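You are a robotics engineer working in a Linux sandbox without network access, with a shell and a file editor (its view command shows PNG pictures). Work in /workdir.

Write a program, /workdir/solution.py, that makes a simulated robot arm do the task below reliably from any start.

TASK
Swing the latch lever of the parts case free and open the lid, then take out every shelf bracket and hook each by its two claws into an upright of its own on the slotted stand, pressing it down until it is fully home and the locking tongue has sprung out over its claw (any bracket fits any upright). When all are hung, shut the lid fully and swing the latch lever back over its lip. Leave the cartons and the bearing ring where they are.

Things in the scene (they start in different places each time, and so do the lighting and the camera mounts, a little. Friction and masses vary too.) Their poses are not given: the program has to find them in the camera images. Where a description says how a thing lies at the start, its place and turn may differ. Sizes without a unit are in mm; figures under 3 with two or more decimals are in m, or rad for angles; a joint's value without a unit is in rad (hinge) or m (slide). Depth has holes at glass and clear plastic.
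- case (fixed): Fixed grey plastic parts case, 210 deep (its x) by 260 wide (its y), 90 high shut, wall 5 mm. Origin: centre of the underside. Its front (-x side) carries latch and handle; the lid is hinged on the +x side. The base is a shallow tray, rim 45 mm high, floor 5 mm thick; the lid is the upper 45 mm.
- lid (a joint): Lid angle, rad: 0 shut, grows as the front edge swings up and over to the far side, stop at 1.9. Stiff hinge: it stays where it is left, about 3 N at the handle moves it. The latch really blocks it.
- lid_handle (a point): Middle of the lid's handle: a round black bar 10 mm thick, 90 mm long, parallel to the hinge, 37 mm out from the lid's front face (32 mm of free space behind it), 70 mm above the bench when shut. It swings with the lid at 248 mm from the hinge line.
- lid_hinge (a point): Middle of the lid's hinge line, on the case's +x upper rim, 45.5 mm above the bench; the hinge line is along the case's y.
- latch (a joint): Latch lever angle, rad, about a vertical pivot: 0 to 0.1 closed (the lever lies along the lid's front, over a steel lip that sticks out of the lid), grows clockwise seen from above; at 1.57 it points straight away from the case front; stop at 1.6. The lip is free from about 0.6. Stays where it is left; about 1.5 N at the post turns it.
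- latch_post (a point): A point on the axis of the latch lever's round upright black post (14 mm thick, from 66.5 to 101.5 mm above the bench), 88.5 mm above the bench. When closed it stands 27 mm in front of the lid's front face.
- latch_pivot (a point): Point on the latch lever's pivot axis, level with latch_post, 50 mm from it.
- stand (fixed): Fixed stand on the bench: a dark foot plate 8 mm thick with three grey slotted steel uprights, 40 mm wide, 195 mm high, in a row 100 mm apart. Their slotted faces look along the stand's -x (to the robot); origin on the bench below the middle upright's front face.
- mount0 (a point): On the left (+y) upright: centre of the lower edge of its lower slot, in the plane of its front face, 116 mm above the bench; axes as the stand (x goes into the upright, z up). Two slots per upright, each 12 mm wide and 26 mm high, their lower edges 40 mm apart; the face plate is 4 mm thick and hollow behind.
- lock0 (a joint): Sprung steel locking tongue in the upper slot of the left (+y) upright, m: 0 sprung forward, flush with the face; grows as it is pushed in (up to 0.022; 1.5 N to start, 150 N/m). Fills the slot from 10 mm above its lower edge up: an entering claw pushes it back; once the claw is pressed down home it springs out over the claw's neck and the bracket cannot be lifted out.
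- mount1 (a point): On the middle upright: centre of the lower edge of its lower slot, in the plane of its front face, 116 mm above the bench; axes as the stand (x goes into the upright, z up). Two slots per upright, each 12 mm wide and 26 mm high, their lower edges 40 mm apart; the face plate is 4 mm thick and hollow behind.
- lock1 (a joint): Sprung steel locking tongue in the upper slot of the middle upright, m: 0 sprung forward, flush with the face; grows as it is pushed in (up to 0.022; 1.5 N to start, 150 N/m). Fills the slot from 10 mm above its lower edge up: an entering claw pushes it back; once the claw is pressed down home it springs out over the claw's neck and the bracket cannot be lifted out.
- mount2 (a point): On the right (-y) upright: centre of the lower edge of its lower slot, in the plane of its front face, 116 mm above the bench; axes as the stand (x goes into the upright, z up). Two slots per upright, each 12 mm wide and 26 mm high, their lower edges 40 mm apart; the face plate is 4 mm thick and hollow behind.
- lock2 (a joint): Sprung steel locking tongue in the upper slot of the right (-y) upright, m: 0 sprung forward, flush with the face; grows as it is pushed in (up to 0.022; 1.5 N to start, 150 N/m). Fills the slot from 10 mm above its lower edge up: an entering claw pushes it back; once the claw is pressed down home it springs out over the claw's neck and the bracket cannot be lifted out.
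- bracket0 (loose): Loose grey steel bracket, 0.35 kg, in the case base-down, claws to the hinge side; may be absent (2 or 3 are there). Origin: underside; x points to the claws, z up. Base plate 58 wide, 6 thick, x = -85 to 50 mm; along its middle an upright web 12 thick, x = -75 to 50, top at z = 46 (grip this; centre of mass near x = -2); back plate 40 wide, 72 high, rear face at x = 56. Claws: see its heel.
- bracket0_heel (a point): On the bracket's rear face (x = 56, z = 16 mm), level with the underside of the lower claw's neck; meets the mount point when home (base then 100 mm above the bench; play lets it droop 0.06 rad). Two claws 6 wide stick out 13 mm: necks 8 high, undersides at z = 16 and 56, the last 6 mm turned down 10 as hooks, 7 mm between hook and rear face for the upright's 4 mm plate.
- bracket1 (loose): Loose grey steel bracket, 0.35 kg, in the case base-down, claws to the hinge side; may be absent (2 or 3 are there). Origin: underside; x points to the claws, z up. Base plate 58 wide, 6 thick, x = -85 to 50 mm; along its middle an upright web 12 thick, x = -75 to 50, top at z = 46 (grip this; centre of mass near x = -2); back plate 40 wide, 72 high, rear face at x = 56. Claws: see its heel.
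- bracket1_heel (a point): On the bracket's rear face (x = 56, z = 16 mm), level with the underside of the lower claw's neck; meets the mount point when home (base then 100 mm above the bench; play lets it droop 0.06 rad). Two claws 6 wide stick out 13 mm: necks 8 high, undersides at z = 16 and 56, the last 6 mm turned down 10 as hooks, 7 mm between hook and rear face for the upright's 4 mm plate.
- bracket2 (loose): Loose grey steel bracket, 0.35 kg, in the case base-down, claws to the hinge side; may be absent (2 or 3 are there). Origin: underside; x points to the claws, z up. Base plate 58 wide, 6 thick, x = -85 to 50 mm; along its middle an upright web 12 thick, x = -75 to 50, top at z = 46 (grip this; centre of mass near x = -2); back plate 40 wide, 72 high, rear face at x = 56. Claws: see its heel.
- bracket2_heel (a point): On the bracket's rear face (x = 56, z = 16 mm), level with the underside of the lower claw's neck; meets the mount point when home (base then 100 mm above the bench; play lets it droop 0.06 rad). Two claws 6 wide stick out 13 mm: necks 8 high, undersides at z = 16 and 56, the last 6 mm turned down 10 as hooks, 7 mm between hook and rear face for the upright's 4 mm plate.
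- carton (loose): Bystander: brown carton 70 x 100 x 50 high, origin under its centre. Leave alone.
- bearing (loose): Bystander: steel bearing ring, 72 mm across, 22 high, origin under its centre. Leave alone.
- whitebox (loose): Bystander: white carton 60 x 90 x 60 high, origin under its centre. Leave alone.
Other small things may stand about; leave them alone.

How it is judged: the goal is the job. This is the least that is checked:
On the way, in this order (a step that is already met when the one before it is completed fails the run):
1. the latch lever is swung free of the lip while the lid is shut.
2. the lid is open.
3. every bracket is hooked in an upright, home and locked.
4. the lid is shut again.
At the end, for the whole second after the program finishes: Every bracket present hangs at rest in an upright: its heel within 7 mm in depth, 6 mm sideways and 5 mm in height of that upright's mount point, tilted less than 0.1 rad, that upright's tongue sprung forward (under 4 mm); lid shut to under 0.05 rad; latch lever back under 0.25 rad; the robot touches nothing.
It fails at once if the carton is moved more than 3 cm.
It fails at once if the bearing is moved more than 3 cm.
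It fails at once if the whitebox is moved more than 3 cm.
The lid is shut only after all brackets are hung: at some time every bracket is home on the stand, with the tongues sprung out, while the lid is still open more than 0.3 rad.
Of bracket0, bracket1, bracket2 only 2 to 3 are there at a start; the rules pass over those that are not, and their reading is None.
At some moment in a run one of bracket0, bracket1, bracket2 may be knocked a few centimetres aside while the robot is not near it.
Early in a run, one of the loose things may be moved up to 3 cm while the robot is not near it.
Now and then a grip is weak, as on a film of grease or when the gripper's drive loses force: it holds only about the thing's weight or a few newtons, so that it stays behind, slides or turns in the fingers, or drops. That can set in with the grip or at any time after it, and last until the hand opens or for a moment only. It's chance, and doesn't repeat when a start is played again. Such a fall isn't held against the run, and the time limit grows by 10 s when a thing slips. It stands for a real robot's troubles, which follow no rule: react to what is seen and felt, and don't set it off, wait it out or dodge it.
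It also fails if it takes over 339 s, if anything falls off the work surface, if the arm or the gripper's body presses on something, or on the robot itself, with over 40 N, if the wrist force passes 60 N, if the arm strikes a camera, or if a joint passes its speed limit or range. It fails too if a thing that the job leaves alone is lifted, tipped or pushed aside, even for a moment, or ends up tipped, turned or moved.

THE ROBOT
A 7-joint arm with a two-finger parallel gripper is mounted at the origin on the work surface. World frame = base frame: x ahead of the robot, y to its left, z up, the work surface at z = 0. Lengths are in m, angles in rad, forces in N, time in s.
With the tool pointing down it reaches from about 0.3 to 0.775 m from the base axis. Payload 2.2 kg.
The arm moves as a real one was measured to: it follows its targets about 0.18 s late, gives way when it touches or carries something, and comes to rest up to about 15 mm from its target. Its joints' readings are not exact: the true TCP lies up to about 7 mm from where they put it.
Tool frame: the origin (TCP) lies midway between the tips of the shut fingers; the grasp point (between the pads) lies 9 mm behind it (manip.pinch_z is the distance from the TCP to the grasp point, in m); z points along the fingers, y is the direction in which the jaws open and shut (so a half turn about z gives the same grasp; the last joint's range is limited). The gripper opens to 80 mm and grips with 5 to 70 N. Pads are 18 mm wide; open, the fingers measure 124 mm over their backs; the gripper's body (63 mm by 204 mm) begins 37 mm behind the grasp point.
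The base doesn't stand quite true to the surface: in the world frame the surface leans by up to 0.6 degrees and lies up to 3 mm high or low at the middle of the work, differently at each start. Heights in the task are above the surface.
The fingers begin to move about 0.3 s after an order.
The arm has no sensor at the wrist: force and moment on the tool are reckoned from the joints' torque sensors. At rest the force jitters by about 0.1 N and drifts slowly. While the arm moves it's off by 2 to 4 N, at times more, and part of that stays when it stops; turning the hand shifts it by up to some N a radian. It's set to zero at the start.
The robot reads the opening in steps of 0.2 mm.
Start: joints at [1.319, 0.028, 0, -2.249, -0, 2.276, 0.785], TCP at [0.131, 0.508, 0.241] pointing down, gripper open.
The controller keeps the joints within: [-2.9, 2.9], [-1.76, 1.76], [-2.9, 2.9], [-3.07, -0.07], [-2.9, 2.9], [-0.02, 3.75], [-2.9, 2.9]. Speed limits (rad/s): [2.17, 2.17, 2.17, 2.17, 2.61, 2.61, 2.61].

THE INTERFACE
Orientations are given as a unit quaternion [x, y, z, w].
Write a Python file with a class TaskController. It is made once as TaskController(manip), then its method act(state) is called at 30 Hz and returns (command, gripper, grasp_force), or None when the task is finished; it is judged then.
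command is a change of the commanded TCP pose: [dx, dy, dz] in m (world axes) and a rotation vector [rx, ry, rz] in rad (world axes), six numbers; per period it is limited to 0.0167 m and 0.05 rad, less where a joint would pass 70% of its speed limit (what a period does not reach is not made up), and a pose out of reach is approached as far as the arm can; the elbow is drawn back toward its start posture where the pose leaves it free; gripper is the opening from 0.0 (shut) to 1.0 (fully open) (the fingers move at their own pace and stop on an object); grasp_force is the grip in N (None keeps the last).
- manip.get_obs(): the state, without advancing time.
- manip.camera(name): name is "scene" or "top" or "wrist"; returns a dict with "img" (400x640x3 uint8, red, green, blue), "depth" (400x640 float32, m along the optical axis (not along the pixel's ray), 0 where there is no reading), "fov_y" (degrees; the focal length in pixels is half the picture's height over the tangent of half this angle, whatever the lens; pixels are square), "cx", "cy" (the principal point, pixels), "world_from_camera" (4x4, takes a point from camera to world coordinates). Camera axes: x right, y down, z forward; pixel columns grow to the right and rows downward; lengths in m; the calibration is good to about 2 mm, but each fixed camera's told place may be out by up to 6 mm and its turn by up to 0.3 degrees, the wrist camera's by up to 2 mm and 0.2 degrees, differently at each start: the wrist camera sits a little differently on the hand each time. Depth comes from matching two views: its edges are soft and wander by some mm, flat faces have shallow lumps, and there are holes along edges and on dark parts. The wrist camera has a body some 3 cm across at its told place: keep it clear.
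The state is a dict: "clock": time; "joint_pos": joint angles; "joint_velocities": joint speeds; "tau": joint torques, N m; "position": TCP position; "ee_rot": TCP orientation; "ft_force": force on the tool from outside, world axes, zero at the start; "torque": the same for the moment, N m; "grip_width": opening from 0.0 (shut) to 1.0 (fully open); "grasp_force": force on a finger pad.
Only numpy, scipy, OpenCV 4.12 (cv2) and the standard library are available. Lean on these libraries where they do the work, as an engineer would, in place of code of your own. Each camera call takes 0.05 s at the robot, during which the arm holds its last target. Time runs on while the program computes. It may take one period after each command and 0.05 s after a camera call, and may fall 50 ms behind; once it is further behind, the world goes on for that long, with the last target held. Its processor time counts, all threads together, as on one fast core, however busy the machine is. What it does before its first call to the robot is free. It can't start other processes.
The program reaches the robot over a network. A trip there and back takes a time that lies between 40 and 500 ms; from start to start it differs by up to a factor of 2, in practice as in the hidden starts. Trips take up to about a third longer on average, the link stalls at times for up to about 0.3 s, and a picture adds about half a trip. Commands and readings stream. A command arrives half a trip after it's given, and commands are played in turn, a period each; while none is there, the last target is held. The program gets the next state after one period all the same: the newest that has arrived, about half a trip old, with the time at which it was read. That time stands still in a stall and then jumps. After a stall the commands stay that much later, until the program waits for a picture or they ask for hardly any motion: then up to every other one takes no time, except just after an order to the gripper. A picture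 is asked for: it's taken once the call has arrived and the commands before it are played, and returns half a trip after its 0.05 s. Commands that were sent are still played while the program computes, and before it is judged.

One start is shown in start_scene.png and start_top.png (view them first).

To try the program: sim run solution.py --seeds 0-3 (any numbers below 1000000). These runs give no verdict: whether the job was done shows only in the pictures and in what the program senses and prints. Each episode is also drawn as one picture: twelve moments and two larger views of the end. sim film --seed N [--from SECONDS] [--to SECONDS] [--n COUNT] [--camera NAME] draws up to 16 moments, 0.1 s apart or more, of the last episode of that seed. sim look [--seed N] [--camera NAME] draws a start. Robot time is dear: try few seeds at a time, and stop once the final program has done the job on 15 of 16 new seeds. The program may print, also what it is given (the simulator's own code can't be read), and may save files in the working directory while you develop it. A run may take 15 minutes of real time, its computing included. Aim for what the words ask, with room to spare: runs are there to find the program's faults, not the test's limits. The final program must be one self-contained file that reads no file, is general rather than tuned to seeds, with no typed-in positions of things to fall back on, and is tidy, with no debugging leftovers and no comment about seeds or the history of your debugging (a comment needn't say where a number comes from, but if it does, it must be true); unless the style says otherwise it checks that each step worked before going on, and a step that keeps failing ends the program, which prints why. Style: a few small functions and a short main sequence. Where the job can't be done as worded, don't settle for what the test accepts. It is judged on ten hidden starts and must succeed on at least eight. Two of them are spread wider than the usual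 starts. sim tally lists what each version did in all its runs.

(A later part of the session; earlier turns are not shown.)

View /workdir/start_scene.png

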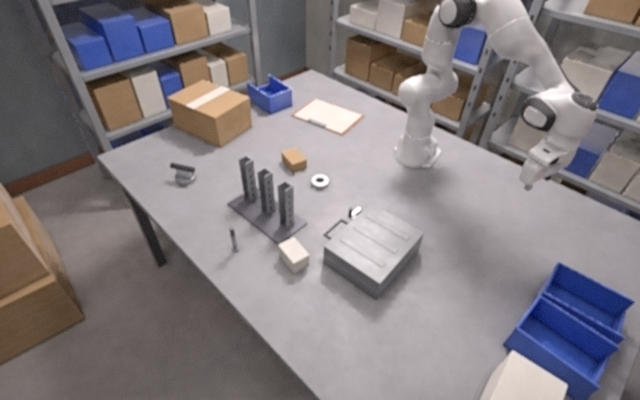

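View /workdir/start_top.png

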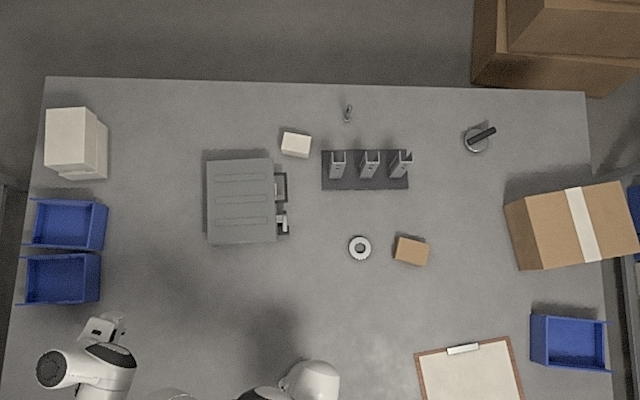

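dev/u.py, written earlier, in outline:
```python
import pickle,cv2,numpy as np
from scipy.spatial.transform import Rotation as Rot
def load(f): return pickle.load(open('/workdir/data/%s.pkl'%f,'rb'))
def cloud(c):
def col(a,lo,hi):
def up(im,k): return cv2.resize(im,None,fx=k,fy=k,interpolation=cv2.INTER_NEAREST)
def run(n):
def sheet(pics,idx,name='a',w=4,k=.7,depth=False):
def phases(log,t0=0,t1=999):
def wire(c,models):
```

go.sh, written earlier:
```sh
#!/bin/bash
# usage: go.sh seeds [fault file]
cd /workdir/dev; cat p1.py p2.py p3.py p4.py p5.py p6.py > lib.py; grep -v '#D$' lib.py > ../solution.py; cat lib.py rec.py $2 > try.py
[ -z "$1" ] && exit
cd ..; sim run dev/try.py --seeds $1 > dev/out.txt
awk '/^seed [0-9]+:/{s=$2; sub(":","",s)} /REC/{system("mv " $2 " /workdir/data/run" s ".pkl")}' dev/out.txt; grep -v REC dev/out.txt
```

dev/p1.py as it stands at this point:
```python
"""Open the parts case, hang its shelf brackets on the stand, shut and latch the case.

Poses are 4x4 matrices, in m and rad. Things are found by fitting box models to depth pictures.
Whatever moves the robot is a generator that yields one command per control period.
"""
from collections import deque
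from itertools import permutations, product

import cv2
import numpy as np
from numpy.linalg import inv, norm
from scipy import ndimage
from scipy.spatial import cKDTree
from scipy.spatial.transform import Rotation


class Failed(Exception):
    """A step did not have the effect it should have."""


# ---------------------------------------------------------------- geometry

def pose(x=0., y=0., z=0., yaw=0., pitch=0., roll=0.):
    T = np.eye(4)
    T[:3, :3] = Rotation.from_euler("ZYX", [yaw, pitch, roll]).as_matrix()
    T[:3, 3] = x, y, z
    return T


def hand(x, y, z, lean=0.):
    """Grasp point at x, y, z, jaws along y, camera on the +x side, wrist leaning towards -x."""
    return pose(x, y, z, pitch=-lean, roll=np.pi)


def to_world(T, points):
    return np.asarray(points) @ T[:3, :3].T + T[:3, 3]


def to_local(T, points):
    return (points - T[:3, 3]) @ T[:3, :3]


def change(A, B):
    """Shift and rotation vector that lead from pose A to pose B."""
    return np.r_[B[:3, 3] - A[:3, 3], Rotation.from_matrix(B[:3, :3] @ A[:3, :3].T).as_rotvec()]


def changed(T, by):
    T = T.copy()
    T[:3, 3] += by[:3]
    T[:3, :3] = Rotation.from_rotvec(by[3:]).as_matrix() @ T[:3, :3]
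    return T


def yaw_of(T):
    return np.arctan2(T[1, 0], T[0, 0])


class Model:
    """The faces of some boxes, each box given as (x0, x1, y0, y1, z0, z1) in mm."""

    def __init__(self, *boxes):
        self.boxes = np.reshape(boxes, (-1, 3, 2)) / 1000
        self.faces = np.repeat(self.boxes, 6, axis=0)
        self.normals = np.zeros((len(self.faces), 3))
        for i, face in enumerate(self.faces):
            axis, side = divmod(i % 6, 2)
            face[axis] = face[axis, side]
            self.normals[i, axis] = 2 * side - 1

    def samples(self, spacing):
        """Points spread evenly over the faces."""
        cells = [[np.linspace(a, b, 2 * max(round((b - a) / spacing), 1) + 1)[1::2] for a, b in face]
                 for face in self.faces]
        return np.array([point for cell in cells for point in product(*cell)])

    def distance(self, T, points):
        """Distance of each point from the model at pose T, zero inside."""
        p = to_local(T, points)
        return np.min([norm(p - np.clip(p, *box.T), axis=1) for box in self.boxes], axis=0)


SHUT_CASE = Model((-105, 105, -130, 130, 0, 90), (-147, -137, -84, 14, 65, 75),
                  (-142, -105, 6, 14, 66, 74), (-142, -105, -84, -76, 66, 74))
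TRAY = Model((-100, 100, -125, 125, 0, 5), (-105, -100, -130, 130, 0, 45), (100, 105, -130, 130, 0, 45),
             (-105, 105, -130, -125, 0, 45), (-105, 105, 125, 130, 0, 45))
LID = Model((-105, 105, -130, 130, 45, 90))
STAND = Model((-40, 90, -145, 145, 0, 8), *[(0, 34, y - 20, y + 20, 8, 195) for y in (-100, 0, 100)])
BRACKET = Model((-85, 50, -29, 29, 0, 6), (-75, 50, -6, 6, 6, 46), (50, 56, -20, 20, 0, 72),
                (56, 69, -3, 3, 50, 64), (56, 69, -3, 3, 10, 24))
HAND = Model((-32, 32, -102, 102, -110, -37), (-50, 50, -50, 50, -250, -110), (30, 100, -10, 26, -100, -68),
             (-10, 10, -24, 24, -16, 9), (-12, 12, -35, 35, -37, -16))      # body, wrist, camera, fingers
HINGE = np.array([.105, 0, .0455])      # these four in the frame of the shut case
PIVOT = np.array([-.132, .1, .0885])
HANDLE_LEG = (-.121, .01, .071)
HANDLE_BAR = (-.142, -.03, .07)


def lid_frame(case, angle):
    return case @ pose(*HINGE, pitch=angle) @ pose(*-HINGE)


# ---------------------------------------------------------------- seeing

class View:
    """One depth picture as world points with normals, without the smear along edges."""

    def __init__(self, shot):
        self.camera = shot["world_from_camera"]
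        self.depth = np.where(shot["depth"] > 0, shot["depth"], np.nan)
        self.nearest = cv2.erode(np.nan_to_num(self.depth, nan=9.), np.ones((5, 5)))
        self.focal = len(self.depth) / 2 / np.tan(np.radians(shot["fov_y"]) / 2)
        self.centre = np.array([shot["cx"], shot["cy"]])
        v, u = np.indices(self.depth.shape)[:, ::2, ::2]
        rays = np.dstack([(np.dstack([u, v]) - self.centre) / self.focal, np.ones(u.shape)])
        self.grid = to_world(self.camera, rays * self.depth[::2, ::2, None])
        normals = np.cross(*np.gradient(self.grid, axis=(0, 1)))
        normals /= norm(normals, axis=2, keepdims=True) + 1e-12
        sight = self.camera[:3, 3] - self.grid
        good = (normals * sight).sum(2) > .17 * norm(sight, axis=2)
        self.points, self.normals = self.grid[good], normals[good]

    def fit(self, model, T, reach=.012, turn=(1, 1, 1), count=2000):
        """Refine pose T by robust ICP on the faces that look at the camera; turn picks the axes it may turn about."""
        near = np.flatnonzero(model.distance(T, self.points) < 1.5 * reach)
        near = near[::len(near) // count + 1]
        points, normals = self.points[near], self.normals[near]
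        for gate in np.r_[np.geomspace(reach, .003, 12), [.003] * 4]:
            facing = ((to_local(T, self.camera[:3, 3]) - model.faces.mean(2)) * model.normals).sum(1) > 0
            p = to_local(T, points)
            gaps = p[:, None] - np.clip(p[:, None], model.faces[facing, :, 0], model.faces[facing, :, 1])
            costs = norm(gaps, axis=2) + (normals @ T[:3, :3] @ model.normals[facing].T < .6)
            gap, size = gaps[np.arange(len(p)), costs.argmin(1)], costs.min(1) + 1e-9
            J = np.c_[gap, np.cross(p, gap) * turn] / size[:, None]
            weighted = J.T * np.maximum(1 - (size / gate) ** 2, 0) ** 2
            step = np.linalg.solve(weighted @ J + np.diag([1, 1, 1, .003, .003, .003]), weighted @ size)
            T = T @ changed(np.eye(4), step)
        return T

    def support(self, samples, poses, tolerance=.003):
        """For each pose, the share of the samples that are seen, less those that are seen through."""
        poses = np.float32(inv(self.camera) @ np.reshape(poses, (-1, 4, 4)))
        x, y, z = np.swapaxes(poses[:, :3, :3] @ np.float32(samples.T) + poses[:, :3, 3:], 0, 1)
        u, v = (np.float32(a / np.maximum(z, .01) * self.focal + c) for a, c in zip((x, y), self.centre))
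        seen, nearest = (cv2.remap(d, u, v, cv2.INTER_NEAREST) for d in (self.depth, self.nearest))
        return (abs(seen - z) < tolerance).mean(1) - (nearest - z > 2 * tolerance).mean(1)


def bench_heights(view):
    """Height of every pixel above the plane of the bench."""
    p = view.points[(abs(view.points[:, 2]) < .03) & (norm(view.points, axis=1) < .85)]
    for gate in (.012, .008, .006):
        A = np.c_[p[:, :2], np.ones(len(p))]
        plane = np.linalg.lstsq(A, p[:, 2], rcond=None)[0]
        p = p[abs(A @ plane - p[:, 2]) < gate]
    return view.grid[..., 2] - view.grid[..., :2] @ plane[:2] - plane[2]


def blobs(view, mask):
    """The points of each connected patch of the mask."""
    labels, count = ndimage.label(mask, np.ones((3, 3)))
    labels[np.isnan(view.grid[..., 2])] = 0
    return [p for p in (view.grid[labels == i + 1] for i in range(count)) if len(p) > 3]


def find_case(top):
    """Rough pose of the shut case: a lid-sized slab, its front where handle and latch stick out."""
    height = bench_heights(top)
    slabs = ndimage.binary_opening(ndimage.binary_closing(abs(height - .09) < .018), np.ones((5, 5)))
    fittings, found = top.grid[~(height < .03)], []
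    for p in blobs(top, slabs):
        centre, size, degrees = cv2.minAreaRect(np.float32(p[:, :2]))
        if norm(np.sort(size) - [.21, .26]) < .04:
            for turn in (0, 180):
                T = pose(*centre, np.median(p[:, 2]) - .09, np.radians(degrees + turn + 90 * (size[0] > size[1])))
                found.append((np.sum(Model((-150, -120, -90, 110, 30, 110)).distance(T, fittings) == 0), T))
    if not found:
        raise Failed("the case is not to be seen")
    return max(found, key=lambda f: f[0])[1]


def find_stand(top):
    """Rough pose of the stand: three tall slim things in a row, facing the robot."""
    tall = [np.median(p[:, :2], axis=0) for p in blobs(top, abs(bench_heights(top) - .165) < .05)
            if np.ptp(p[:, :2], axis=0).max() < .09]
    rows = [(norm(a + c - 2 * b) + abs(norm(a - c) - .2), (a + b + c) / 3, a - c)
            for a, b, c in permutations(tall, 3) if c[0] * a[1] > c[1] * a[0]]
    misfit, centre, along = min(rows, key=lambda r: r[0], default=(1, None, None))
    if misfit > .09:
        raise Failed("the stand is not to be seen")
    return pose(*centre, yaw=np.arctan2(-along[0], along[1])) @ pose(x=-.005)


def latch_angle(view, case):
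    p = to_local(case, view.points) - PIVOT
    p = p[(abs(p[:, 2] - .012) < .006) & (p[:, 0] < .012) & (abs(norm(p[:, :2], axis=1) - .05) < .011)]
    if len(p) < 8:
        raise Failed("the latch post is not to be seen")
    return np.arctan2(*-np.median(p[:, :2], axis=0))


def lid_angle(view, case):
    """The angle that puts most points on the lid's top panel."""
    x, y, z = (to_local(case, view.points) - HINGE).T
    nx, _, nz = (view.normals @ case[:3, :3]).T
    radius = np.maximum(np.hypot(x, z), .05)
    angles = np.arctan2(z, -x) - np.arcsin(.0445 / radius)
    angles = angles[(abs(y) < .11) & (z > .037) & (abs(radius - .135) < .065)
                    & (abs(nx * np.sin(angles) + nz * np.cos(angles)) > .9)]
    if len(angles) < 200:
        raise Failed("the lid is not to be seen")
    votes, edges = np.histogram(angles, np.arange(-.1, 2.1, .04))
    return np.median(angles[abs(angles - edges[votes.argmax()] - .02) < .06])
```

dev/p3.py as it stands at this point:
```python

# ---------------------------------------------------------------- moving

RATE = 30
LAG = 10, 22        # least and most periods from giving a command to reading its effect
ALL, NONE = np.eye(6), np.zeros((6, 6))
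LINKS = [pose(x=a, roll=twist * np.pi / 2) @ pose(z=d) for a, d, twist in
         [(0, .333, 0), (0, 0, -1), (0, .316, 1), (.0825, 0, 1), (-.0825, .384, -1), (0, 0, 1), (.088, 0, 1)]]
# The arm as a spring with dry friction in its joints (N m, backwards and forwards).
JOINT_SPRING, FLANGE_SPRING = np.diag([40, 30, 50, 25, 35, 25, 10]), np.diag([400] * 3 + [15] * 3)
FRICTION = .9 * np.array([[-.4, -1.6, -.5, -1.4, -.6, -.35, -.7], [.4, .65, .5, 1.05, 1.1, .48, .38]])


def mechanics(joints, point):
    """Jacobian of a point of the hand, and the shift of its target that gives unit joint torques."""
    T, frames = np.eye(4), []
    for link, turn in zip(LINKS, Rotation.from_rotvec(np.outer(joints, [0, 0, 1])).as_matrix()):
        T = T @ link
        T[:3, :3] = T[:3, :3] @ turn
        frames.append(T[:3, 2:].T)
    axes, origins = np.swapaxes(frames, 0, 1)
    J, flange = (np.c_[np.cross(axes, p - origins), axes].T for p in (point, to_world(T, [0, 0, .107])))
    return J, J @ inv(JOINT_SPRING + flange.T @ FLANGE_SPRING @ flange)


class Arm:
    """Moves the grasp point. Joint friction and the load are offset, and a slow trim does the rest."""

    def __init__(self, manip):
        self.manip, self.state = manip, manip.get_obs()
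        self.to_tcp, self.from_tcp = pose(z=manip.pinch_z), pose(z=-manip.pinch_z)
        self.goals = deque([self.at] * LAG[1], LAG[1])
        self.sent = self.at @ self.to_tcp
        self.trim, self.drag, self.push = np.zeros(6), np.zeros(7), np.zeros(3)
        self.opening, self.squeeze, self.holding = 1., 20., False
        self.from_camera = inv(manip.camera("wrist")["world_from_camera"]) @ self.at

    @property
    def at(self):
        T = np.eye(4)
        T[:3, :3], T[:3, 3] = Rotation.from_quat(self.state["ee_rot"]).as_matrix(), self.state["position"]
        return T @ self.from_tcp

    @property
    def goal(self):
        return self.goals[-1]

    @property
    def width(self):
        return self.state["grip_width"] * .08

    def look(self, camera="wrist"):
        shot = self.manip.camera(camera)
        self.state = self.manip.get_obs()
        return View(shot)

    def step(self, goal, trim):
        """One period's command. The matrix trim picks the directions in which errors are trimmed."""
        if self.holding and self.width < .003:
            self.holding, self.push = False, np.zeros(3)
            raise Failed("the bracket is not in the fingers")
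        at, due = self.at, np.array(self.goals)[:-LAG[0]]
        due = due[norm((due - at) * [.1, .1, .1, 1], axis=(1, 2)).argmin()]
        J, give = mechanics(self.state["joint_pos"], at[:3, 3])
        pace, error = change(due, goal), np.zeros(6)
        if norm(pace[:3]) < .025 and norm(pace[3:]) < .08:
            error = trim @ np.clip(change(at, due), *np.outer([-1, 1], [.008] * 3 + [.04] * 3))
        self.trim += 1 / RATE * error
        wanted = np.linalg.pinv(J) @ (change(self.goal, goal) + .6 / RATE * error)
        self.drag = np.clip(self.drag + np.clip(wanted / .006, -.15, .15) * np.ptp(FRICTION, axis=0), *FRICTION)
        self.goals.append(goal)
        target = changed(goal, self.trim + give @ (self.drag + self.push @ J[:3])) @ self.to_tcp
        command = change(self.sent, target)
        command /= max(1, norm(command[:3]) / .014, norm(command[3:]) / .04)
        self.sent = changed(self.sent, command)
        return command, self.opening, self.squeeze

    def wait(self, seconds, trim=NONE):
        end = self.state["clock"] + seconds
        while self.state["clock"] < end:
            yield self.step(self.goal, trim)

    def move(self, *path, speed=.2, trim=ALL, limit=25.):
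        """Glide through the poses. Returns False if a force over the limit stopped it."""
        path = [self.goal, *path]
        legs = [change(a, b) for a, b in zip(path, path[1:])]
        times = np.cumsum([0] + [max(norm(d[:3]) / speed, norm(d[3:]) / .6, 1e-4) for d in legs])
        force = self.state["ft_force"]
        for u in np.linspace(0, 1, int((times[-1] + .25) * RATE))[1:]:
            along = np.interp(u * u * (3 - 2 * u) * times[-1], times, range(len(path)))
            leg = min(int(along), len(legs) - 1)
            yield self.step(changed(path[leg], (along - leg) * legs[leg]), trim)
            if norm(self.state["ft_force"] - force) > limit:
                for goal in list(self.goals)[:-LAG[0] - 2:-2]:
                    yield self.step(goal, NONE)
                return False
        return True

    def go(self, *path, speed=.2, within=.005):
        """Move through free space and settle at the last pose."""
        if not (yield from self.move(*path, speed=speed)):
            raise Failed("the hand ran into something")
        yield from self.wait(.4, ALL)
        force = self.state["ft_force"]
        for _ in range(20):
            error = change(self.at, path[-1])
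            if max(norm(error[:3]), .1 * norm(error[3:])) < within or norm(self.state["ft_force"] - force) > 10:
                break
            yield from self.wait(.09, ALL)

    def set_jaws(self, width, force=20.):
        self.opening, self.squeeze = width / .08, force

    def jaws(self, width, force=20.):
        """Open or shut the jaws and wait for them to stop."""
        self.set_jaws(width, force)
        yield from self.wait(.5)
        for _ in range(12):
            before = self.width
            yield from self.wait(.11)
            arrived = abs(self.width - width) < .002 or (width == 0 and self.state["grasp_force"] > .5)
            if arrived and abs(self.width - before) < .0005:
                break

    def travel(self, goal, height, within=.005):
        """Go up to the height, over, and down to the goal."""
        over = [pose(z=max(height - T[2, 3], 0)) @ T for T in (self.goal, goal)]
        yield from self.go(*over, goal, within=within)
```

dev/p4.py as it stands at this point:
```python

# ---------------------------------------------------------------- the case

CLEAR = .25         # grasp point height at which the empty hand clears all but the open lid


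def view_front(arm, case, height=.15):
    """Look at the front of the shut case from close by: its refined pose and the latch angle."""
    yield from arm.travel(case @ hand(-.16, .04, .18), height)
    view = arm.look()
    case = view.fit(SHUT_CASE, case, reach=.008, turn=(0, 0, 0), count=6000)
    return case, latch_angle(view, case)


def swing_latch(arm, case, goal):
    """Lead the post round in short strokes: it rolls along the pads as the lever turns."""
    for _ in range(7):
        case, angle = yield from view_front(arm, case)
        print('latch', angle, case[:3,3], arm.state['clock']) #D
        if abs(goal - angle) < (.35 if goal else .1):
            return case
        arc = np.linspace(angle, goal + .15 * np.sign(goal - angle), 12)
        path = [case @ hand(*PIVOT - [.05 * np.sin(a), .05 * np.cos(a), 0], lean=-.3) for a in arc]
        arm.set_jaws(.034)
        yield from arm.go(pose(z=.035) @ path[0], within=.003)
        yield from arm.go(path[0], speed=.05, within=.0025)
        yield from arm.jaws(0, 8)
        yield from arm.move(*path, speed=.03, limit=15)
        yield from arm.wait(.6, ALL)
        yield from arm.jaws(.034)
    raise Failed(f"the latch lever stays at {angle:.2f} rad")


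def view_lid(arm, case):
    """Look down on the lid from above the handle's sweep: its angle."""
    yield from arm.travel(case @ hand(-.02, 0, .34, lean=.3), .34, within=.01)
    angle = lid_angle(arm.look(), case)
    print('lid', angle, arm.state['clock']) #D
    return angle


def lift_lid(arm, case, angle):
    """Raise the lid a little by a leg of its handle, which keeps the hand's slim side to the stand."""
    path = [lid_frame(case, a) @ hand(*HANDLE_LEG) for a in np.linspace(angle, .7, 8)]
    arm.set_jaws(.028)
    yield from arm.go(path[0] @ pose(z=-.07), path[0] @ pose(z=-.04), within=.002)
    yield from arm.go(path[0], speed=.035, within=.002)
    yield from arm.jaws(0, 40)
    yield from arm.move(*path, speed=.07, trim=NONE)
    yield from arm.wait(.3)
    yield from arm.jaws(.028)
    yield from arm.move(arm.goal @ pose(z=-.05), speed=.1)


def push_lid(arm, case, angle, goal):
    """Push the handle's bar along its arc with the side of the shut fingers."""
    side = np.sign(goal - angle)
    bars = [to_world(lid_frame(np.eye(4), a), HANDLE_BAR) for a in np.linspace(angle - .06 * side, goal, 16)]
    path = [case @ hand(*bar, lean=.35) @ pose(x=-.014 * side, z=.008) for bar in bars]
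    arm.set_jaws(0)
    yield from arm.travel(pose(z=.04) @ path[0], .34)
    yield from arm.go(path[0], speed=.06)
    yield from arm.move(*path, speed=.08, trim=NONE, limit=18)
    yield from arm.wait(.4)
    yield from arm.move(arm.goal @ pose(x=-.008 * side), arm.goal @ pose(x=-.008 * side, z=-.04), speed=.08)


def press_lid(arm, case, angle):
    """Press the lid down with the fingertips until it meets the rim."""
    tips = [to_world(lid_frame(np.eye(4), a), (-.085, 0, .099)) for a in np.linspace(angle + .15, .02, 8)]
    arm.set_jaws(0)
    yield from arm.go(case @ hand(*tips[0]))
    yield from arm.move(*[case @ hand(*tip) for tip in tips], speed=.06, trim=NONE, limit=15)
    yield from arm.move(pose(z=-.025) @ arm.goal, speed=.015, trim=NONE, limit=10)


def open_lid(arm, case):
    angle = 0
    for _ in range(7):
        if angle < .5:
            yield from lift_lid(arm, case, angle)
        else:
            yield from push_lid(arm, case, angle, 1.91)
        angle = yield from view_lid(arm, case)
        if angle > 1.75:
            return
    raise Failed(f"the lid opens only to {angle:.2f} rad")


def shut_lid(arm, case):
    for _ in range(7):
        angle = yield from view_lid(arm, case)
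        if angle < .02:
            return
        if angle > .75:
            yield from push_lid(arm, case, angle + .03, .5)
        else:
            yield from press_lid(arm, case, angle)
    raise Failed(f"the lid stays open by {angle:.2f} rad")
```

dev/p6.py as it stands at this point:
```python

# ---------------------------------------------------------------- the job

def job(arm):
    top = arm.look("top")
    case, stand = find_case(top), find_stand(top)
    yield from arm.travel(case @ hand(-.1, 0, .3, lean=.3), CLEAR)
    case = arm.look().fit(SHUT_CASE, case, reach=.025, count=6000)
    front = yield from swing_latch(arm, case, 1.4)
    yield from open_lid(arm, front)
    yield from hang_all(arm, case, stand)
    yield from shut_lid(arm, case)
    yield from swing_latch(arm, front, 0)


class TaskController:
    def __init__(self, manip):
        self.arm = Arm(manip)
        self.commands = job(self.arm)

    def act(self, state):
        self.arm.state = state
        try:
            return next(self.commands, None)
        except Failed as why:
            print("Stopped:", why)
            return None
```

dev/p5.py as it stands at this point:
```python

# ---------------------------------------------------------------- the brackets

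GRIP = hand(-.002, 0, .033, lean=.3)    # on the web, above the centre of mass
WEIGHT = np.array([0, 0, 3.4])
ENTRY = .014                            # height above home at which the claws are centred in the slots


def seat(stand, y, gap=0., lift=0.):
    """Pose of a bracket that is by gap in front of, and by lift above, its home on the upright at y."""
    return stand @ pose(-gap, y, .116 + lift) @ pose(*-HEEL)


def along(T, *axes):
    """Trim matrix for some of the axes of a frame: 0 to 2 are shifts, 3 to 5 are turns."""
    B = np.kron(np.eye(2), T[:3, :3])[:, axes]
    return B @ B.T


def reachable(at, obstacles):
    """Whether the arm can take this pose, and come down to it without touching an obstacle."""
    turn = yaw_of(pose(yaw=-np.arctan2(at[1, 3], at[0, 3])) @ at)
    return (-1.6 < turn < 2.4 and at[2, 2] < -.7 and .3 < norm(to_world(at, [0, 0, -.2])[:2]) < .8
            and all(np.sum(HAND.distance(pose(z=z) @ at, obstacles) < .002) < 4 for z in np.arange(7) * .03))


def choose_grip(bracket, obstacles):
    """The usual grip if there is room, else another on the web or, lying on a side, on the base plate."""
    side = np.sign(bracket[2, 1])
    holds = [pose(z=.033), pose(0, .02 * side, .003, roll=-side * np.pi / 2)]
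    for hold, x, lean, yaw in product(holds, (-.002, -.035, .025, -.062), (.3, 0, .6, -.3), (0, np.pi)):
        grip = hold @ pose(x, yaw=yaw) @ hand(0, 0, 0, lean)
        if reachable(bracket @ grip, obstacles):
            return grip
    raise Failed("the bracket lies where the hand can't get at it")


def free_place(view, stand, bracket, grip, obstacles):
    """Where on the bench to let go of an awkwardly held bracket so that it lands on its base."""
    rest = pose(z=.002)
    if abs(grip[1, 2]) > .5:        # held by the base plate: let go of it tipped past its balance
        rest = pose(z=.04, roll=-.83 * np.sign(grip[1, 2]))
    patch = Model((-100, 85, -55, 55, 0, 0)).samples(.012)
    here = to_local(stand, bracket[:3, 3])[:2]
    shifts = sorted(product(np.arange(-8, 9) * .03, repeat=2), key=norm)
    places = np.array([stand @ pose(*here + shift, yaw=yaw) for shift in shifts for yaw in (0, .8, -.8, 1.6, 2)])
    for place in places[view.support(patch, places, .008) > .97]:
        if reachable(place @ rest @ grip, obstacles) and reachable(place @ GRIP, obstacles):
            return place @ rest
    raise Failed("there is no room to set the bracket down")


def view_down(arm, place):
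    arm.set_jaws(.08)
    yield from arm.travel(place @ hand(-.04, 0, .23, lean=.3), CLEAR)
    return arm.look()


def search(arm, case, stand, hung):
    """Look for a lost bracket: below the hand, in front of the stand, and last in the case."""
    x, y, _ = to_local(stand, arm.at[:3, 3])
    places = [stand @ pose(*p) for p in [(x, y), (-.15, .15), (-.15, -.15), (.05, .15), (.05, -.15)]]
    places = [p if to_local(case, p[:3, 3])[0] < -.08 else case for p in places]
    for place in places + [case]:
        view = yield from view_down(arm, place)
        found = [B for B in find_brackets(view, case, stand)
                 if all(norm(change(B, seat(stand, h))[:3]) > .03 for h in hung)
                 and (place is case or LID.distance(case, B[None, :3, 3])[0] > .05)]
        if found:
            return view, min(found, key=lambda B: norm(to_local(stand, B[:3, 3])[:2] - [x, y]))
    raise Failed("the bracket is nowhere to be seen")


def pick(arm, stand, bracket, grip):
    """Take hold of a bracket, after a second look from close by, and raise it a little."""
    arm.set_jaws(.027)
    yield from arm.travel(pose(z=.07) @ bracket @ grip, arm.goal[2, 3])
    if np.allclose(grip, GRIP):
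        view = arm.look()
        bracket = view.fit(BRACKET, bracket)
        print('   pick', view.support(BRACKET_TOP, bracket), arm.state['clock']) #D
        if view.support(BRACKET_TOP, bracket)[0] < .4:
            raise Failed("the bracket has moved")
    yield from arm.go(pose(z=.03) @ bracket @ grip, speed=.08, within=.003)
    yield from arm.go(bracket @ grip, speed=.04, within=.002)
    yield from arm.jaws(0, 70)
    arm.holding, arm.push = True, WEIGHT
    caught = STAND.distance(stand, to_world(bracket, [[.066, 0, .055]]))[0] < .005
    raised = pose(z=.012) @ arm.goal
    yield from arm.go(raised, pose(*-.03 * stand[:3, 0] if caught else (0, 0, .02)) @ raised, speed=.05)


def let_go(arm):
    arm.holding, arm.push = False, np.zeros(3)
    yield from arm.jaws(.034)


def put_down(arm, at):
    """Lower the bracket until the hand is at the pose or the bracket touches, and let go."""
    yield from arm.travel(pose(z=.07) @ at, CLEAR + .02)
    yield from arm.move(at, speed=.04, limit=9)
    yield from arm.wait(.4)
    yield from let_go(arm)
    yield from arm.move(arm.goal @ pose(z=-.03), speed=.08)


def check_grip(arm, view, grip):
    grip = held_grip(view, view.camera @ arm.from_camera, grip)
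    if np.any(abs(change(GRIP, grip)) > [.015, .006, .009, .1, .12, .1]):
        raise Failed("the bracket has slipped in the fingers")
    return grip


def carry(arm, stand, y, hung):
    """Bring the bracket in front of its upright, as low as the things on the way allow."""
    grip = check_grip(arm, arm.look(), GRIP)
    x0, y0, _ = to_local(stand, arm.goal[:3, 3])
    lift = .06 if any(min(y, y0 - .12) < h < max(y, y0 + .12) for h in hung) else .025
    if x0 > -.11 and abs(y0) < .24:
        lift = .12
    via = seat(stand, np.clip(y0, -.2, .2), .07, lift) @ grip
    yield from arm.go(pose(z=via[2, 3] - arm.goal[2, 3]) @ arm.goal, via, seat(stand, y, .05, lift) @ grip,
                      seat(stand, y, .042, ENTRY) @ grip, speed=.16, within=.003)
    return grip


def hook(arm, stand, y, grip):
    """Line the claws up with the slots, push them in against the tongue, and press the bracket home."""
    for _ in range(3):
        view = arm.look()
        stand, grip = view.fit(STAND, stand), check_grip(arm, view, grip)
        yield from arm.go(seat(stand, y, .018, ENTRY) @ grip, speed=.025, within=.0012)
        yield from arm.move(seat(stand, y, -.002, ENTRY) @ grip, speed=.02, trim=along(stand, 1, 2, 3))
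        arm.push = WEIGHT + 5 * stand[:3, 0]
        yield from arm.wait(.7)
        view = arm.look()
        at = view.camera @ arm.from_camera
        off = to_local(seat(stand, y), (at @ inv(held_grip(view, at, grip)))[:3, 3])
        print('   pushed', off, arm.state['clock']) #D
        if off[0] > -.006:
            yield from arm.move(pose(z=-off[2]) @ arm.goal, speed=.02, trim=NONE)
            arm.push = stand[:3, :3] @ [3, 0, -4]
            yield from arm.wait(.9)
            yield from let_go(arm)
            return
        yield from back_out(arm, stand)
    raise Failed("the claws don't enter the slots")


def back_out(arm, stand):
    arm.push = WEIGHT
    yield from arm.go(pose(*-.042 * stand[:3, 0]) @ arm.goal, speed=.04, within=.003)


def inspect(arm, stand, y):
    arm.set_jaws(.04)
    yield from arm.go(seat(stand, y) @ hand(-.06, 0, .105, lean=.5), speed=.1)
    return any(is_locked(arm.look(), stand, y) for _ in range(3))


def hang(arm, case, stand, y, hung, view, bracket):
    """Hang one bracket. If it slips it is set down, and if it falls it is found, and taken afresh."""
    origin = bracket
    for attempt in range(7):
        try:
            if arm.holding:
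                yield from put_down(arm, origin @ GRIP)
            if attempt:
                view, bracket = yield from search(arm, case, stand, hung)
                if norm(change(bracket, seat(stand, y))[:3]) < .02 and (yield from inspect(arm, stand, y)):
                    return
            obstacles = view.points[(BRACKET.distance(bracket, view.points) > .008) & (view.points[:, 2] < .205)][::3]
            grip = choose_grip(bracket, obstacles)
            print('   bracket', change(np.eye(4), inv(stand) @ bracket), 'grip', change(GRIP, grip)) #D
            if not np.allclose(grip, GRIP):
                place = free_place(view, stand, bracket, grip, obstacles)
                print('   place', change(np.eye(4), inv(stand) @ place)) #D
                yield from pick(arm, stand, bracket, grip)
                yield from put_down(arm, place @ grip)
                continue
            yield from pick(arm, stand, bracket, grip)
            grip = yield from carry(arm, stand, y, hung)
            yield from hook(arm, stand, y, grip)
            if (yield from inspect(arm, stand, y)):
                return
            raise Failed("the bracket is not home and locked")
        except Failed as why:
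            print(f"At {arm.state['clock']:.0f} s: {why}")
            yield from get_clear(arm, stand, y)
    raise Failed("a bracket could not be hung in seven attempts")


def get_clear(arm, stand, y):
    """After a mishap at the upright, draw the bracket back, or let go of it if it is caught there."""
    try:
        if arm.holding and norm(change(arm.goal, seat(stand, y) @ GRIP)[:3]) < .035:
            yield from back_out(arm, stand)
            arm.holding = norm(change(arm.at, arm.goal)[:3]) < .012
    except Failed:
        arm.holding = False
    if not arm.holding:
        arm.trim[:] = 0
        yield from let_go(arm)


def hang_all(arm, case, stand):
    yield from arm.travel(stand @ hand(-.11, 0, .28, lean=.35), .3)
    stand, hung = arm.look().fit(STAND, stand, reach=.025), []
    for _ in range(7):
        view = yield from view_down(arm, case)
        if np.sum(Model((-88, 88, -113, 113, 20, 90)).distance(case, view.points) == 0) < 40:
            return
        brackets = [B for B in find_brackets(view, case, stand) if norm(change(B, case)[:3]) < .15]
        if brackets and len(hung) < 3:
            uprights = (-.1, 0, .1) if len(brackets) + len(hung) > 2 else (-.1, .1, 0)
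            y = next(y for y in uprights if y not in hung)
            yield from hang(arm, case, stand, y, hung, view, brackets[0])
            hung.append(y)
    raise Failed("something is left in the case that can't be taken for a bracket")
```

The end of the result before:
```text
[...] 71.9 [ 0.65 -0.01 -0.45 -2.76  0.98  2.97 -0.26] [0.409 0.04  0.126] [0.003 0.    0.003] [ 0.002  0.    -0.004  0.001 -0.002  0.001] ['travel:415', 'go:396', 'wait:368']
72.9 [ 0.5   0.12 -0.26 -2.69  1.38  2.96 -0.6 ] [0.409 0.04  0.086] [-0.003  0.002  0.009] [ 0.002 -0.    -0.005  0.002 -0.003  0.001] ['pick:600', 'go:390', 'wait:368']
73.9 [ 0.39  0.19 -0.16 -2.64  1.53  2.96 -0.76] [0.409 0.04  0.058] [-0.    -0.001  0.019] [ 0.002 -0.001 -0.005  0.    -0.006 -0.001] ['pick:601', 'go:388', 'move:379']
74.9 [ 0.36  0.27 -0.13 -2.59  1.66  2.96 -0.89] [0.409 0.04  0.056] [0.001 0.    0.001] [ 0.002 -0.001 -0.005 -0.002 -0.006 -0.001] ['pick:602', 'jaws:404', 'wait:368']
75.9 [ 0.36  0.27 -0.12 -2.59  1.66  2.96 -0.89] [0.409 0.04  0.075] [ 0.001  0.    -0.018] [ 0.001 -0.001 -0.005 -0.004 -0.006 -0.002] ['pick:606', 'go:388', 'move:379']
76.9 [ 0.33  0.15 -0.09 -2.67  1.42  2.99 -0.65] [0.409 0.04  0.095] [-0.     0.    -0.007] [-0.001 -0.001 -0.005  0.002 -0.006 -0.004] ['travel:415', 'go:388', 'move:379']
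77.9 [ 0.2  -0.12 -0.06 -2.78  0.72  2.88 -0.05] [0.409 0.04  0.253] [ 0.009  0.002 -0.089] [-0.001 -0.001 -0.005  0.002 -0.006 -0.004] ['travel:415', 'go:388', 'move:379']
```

```bash
cd /workdir/dev; python3 - <<'E'
def cut(s,a,b,new): i=s.index(a);j=s.index(b,i) if b else len(s);return s[:i]+new+s[j:]
s=open('p1.py').read()
s=cut(s,'def find_stand','def latch_angle','''def find_stand(*views):
    """Rough pose of the stand: three tall slim things in a row with nothing tall around them."""
    p = np.concatenate([view.grid[abs(bench_heights(view) - .16) < .045] for view in views])
    edges = np.arange(-190, 191) * .005
    tall = np.minimum(np.histogram2d(p[:, 0], p[:, 1], [edges[190:], edges])[0], 2).astype(np.float32)
    cells, found = np.moveaxis(np.mgrid[-36:37, -36:37], 0, -1) * .005, []
    for yaw in np.radians(np.arange(-60, 61, 2)):
        x, y = np.moveaxis(abs(cells @ pose(yaw=yaw)[:2, :2]), -1, 0)
        pattern = np.maximum(1 - (np.hypot(x, np.minimum(y, abs(y - .1))) / .034) ** 2, -.6)
        scores = cv2.filter2D(tall, -1, pattern * (x < .07) * (y < .165))
        i, j = np.unravel_index(scores.argmax(), scores.shape)
        found.append((scores[i, j], pose(edges[190 + i] + .0025, edges[j] + .0025, yaw=yaw)))
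    score, T = max(found, key=lambda f: f[0])
    print('stand score', score) #D
    if score < 20:
        raise Failed("the stand is not to be seen")
    return T @ pose(x=-.015)


''')
s=cut(s,'def blobs','def find_case','')
s=s.replace('''    for p in blobs(top, slabs):
''','''    labels, count = ndimage.label(slabs)
    for label in range(1, count + 1):
        p = top.grid[(labels == label) & np.isfinite(height)]
''').replace("top.grid[~(height < .03)]","top.grid[height > .03]").replace("permutations, product","product")
open('p1.py','w').write(s)

s=open('p3.py').read()
s=cut(s,'def mechanics','class Arm','''def kinematics(joints, reach=.1034):
    """Pose and Jacobian of the point that lies by reach beyond the flange: by default the grasp point."""
    T, frames = np.eye(4), []
    for link, turn in zip(LINKS, Rotation.from_rotvec(np.outer(joints, [0, 0, 1])).as_matrix()):
        T = T @ link
        T[:3, :3] = T[:3, :3] @ turn
        frames.append(T[:3, 2:].T)
    axes, origins = np.swapaxes(frames, 0, 1)
    T = T @ pose(z=.107 + reach, yaw=-np.pi / 4)
    return T, np.c_[np.cross(axes, T[:3, 3] - origins), axes].T


def in_reach(at):
    """Whether the hand can take this pose with the elbow up and the joints short of their limits."""
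    joints = np.array([np.arctan2(at[1, 3], at[0, 3]), 0, 0, -2.2, 0, 2.2, .8])
    for _ in range(30):
        T, J = kinematics(joints)
        joints = np.clip(joints + .6 * J.T @ np.linalg.solve(J @ J.T + .001 * np.eye(6), change(T, at)), *JOINT_RANGE)
    return norm(change(T, at)) < .005


''')
s=s.replace("# The arm as a spring","JOINT_RANGE = [-2.7, -1.2, -.6, -3.0, -2, .3, -1.9], [2.7, 1.6, .6, -.5, 2, 3.65, 2.5]\n# The arm as a spring")
s=s.replace('''        J, give = mechanics(self.state["joint_pos"], at[:3, 3])
''','''        J, flange = kinematics(self.state["joint_pos"])[1], kinematics(self.state["joint_pos"], 0)[1]
        give = J @ inv(JOINT_SPRING + flange.T @ FLANGE_SPRING @ flange)
''').replace("[.008] * 3 + [.04] * 3","[.012] * 3 + [.06] * 3")
s=cut(s,'''        for _ in range(20):''','    def set_jaws','''        for patience in [1] * 20 + [3] * 20:
            error = change(self.at, path[-1])
            miss = max(norm(error[:3]), .1 * norm(error[3:]))
            if miss < patience * within or norm(self.state["ft_force"] - force) > 10:
                break
            yield from self.wait(.09, ALL)
        if miss > 3 * within + .003:
            raise Failed("the hand does not get to where it is sent")

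''')
s=s.replace("def travel(self, goal, height, within=.005):","def travel(self, goal, height, within=.007):")
s+='''
def attempt(step):
    """Run a step that may be tried again if it fails: its result, or None."""
    try:
        return (yield from step)
    except Failed as why:
        print("Trouble:", why)

'''
open('p3.py','w').write(s)

s=open('p4.py').read()
s=cut(s,'def view_front','def view_lid','''def at_post(case, angle):
    """The hand on the latch post, leaning away from whatever stands in front of the case."""
    return case @ hand(*PIVOT - [.05 * np.sin(angle), .05 * np.cos(angle), 0], lean=-.3)


def free_angle(case, stand):
    """How far to swing the lever: well off the lip, yet still in reach once the brackets hang."""
    things = np.r_[to_world(stand, STAND.samples(.008)), to_world(seat(stand, .1), BRACKET_SKIN)]
    return next((a for a in (1.4, 1.3, 1.2, 1.1, 1) if HAND.distance(at_post(case, a), things).min() > .008), .95)


def lead_post(arm, case, angle, goal):
    """Lead the post along its arc, aiming a little past the goal as the arm gives way."""
    path = [at_post(case, a) for a in np.linspace(angle, goal + .15 * np.sign(goal - angle), 12)]
    arm.set_jaws(.034)
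    yield from arm.go(pose(z=.035) @ path[0], within=.003)
    yield from arm.go(path[0], speed=.05, within=.0025)
    yield from arm.jaws(0, 8)
    yield from arm.move(*path, speed=.03, limit=15)
    yield from arm.wait(.6, ALL)
    yield from arm.jaws(.034)
    yield from arm.move(arm.goal @ pose(z=-.04), speed=.1)


def swing_latch(arm, case, goal, within):
    """Swing the lever until it is seen at the goal. Returns the case's pose as seen from close by."""
    for _ in range(6):
        yield from arm.travel(case @ hand(-.16, .04, .185), .15)
        view = arm.look()
        case = view.fit(SHUT_CASE, case, reach=.008, turn=(0, 0, 0), count=6000)
        angle = latch_angle(view, case)
        print('latch', goal, angle, arm.state['clock']) #D
        if abs(goal - max(angle, 0)) < within:
            return case
        yield from attempt(lead_post(arm, case, angle, goal))
    raise Failed(f"the latch lever stays at {angle:.2f} rad")


''')
for f in ("lift_lid(arm, case, angle)","push_lid(arm, case, angle, 1.91)","push_lid(arm, case, angle + .03, .5)","press_lid(arm, case, angle)"):
    s=s.replace("yield from "+f,"yield from attempt(%s)"%f)
s=s.replace("1.91","1.93")
open('p4.py','w').write(s)

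s=open('p5.py').read()
i=s.index('def seat');j=s.index('def along');seat=s[i:j];s=s[:i]+s[j:]
t=open('p1.py').read();t=t.replace("# ---------------------------------------------------------------- seeing",seat+"# ---------------------------------------------------------------- seeing");open('p1.py','w').write(t)
s=cut(s,'def reachable','def choose_grip','''def reachable(at, obstacles):
    """Whether the hand can come down to this pose without touching an obstacle."""
    return (at[2, 2] < -.7
            and all(np.sum(HAND.distance(pose(z=z) @ at, obstacles) < .002) < 4 for z in np.arange(7) * .03)
            and in_reach(at))


''')
s=s.replace("(-.002, -.035, .025, -.062), (.3, 0, .6, -.3)","(-.002, -.035, .025, -.065), (.3, 0, .5, -.3, .7)")
s=cut(s,'def free_place','def view_down','''def free_place(stand, bracket, grip, points):
    """Where on the bare bench to let go of an awkwardly held bracket so that it ends on its base."""
    rest = pose(z=.001)
    if abs(grip[1, 2]) > .5:        # held by the base plate: stand it on its edge, tipped past its balance
        rest = pose(z=.023, roll=-.94 * np.sign(grip[1, 2]))
    p = to_local(stand, points)
    bench, things = cKDTree(p[p[:, 2] < .006, :2]), cKDTree(p[p[:, 2] > .012, :2])
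    outline = Model((-85, 69, -30, 30, 0, 0)).samples(.012)
    here = to_local(stand, bracket[:3, 3])[:2]
    shifts = sorted(product(np.arange(-12, 13) * .025, repeat=2), key=norm)
    for margin, shift, yaw in product((.045, .025), shifts, (0, .8, -.8, 1.6)):
        place = pose(*here + shift, yaw=yaw)
        under = to_world(place, outline)
        if (things.query(under[:, :2])[0].min() > margin and bench.query(under[:, :2])[0].max() < .015
                and STAND.distance(np.eye(4), under).min() > .015
                and reachable(stand @ place @ rest @ grip, points) and reachable(stand @ place @ GRIP, points)):
            return stand @ place @ rest
    raise Failed("there is no room to set the bracket down")


''')
s=cut(s,'def search','def pick','''def lookout(case, stand, point):
    """The place to look down on in order to see a point."""
    if to_local(case, point)[0] > -.08 and norm(point - case[:3, 3]) < .3:
        return case
    return pose(*point[:2] * max(1, .42 / norm(point[:2])), stand[2, 3], yaw_of(stand))


def search(arm, case, stand, others):
    """Look for the bracket that is none of the others, first below the hand, then farther afield."""
    spots = [arm.at[:3, 3], case[:3, 3], *to_world(stand, [(x, y, 0) for x in (-.15, .03) for y in (-.15, .15)])]
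    for spot in sorted(spots, key=lambda p: norm((p - spots[0])[:2])):
        for second_look in (False, True):
            view = yield from view_down(arm, lookout(case, stand, spot))
            found = [B for B in find_brackets(view, case, stand)
                     if all(norm(change(B, other)[:3]) > .04 for other in others)]
            if not found:
                break
            if second_look or norm((found[0][:3, 3] - spot)[:2]) < .1:
                return view, found[0]
            spot = found[0][:3, 3]
    raise Failed("the bracket is nowhere to be seen")


''')
s=cut(s,'def put_down','def check_grip','''def put_down(arm, place, grip):
    """Lower the bracket to the place and let go. One that stands on its edge is tipped over on leaving."""
    yield from arm.travel(pose(z=.06) @ place @ grip, CLEAR + .02, within=.003)
    yield from arm.move(place @ grip, speed=.04, limit=9)
    yield from arm.wait(.5)
    yield from let_go(arm)
    if abs(grip[1, 2]) > .5:
        yield from arm.move(pose(*-.03 * np.sign(grip[1, 2]) * place[:2, 1] / norm(place[:2, 1])) @ arm.goal, speed=.03)
    yield from arm.move(arm.goal @ pose(z=-.03), speed=.05)


''')
s=cut(s,'def hang(',None,'''def try_hanging(arm, stand, y, hung, bracket, scenery):
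    """Hang the bracket. If it can't be gripped in the usual way, only move it to where it can."""
    scenery = scenery[(BRACKET.distance(bracket, scenery) > .008) & (scenery[:, 2] < .205)]
    grip = choose_grip(bracket, scenery)
    print('   bracket', change(np.eye(4), inv(stand) @ bracket), 'grip', change(GRIP, grip), arm.state['clock']) #D
    if not np.allclose(grip, GRIP):
        place = free_place(stand, bracket, grip, scenery)
        print('   place', change(np.eye(4), inv(stand) @ place)) #D
        yield from pick(arm, stand, bracket, grip)
        yield from put_down(arm, place, grip)
        return False
    yield from pick(arm, stand, bracket, grip)
    grip = yield from carry(arm, stand, y, hung)
    yield from hook(arm, stand, y, grip)
    if not (yield from inspect(arm, stand, y)):
        raise Failed("the bracket is not home and locked")
    return True


def take_back(arm, stand, y, origin):
    """Return a bracket that is still in the hand after a mishap to its place in the case."""
    if norm(change(arm.goal, seat(stand, y) @ GRIP)[:3]) < .035:
        yield from back_out(arm, stand)
    yield from put_down(arm, origin, GRIP)


def hang(arm, case, stand, survey, view, brackets, hung):
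    """Hang the first of the brackets. If it slips it is set down, and if it falls it is found, and taken afresh."""
    y, bracket = UPRIGHTS[len(hung)], brackets[0]
    for _ in range(8):
        if (yield from attempt(try_hanging(arm, stand, y, hung, bracket, np.r_[view.points, survey][::3]))):
            return
        if arm.holding:
            yield from attempt(take_back(arm, stand, y, brackets[0]))
        yield from let_go(arm)
        view, bracket = yield from search(arm, case, stand, brackets[1:] + [seat(stand, h) for h in hung])
        if norm(change(bracket, seat(stand, y))[:3]) < .02 and (yield from inspect(arm, stand, y)):
            return
    raise Failed("a bracket could not be hung in eight attempts")


def hang_all(arm, case, stand):
    yield from arm.travel(stand @ hand(-.1, 0, .28, lean=.35), .3)
    view = arm.look()
    stand, hung = view.fit(STAND, stand, reach=.025), ()
    print('stand', stand[:3,3], view.support(STAND.samples(.008), stand)) #D
    survey = view.points[LID.distance(case, view.points) > .045]
    for _ in range(7):
        view = yield from view_down(arm, case)
        if np.sum(Model((-88, 88, -113, 113, 20, 90)).distance(case, view.points) == 0) < 40:
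            return
        brackets = [B for B in find_brackets(view, case, stand) if norm(change(B, case)[:3]) < .15]
        if brackets and hung != UPRIGHTS:
            yield from hang(arm, case, stand, survey, view, brackets, hung)
            hung = UPRIGHTS[:len(hung) + 1]
    raise Failed("something is left in the case that can't be hung")

''')
s=s.replace("WEIGHT = np","UPRIGHTS = -.1, .1, 0                   # outer ones first, so that there is room to pick up a fallen bracket\nWEIGHT = np")
s=s.replace("hand(-.06, 0, .105, lean=.5), speed=.1)","hand(-.055, 0, .115, lean=.45), speed=.1, within=.007)")
open('p5.py','w').write(s)
s=open('p6.py').read()
s=s.replace("find_stand(top)",'find_stand(top, arm.look("scene"))').replace("case, 1.4)","case, free_angle(case, stand), within=.2)").replace("front, 0)","front, 0, within=.08)")
open('p6.py','w').write(s)
E
./go.sh; python3 -c "
from u import *
from lib import *
import time
for i in range(20):
    d=load('start%d'%i);t=time.time();s=find_stand(View(d['top']),View(d['scene']));print('  ',i,s[:2,3],round(yaw_of(s),3),round(time.time()-t,2))
l=run('F4')[1];print(change(kinematics(l[900][0]['joint_pos'])[0],l[900][2]))
for z,lean in ((.147,.3),(.215,.45),(.28,.35),(.033,.3),(.033,.5),(.033,0)): r=[x for x in np.arange(.28,.85,.01) if in_reach(hand(x,0,z,lean))];print(z,lean,r[0],r[-1])
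L=np.loadtxt('../data/layouts.txt');print([(r[0],a) for r in L if (a:=free_angle(pose(*r[1:3],yaw=r[3]),pose(*r[4:6],yaw=r[6])))<1.4])
"
```

```text
stand score 126.38833
   0 [ 0.5975 -0.2235] 0.07 0.27
stand score 114.425385
   1 [ 0.5177 -0.1549] -0.175 0.27
stand score 125.981094
   2 [ 0.6525 -0.1665] -0.07 0.26
stand score 138.19786
   3 [ 0.5526 -0.2104] -0.14 0.26
stand score 121.23411
   4 [ 0.5626 -0.1204] -0.14 0.27
stand score 127.225075
   5 [ 0.6078 -0.2844] -0.209 0.27
stand score 119.31989
   6 [ 0.5376 -0.1659] -0.105 0.27
stand score 124.06673
   7 [ 0.5125 -0.1885] 0.07 0.27
stand score 135.42545
   8 [ 0.6625 -0.1815] -0.07 0.27
stand score 127.54068
   9 [ 0.5326 -0.0891] 0.105 0.26
stand score 125.967155
   10 [ 0.5975 -0.2085] 0.07 0.27
stand score 124.14126
   11 [ 0.5077 -0.2749] -0.175 0.26
stand score 132.89696
   12 [ 0.6026 -0.2854] -0.14 0.26
stand score 131.06198
   13 [ 0.6628 -0.1344] -0.209 0.27
stand score 123.83489
   14 [ 0.5175 -0.108 ] 0.035 0.26
stand score 115.71944
   15 [ 0.5275 -0.2065] -0.07 0.26
stand score 121.689476
   16 [ 0.5275 -0.2065] -0.07 0.28
stand score 127.910675
   17 [ 0.5625 -0.162 ] -0.035 0.26
stand score 107.69181
   18 [ 0.5777 -0.1149] -0.175 0.28
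stand score 114.26585
   19 [ 0.5675 -0.1035] 0.07 0.26
[-0.  0.  0.  0.  0. -0.]
0.147 0.3 0.3700000000000001 0.8400000000000005
0.215 0.45 0.40000000000000013 0.8400000000000005
0.28 0.35 0.3500000000000001 0.8400000000000005
0.033 0.3 0.33000000000000007 0.8400000000000005
0.033 0.5 0.4900000000000002 0.8400000000000005
0.033 0 0.30000000000000004 0.8000000000000005
[(np.float64(115.0), 1), (np.float64(135.0), 0.95)]
```

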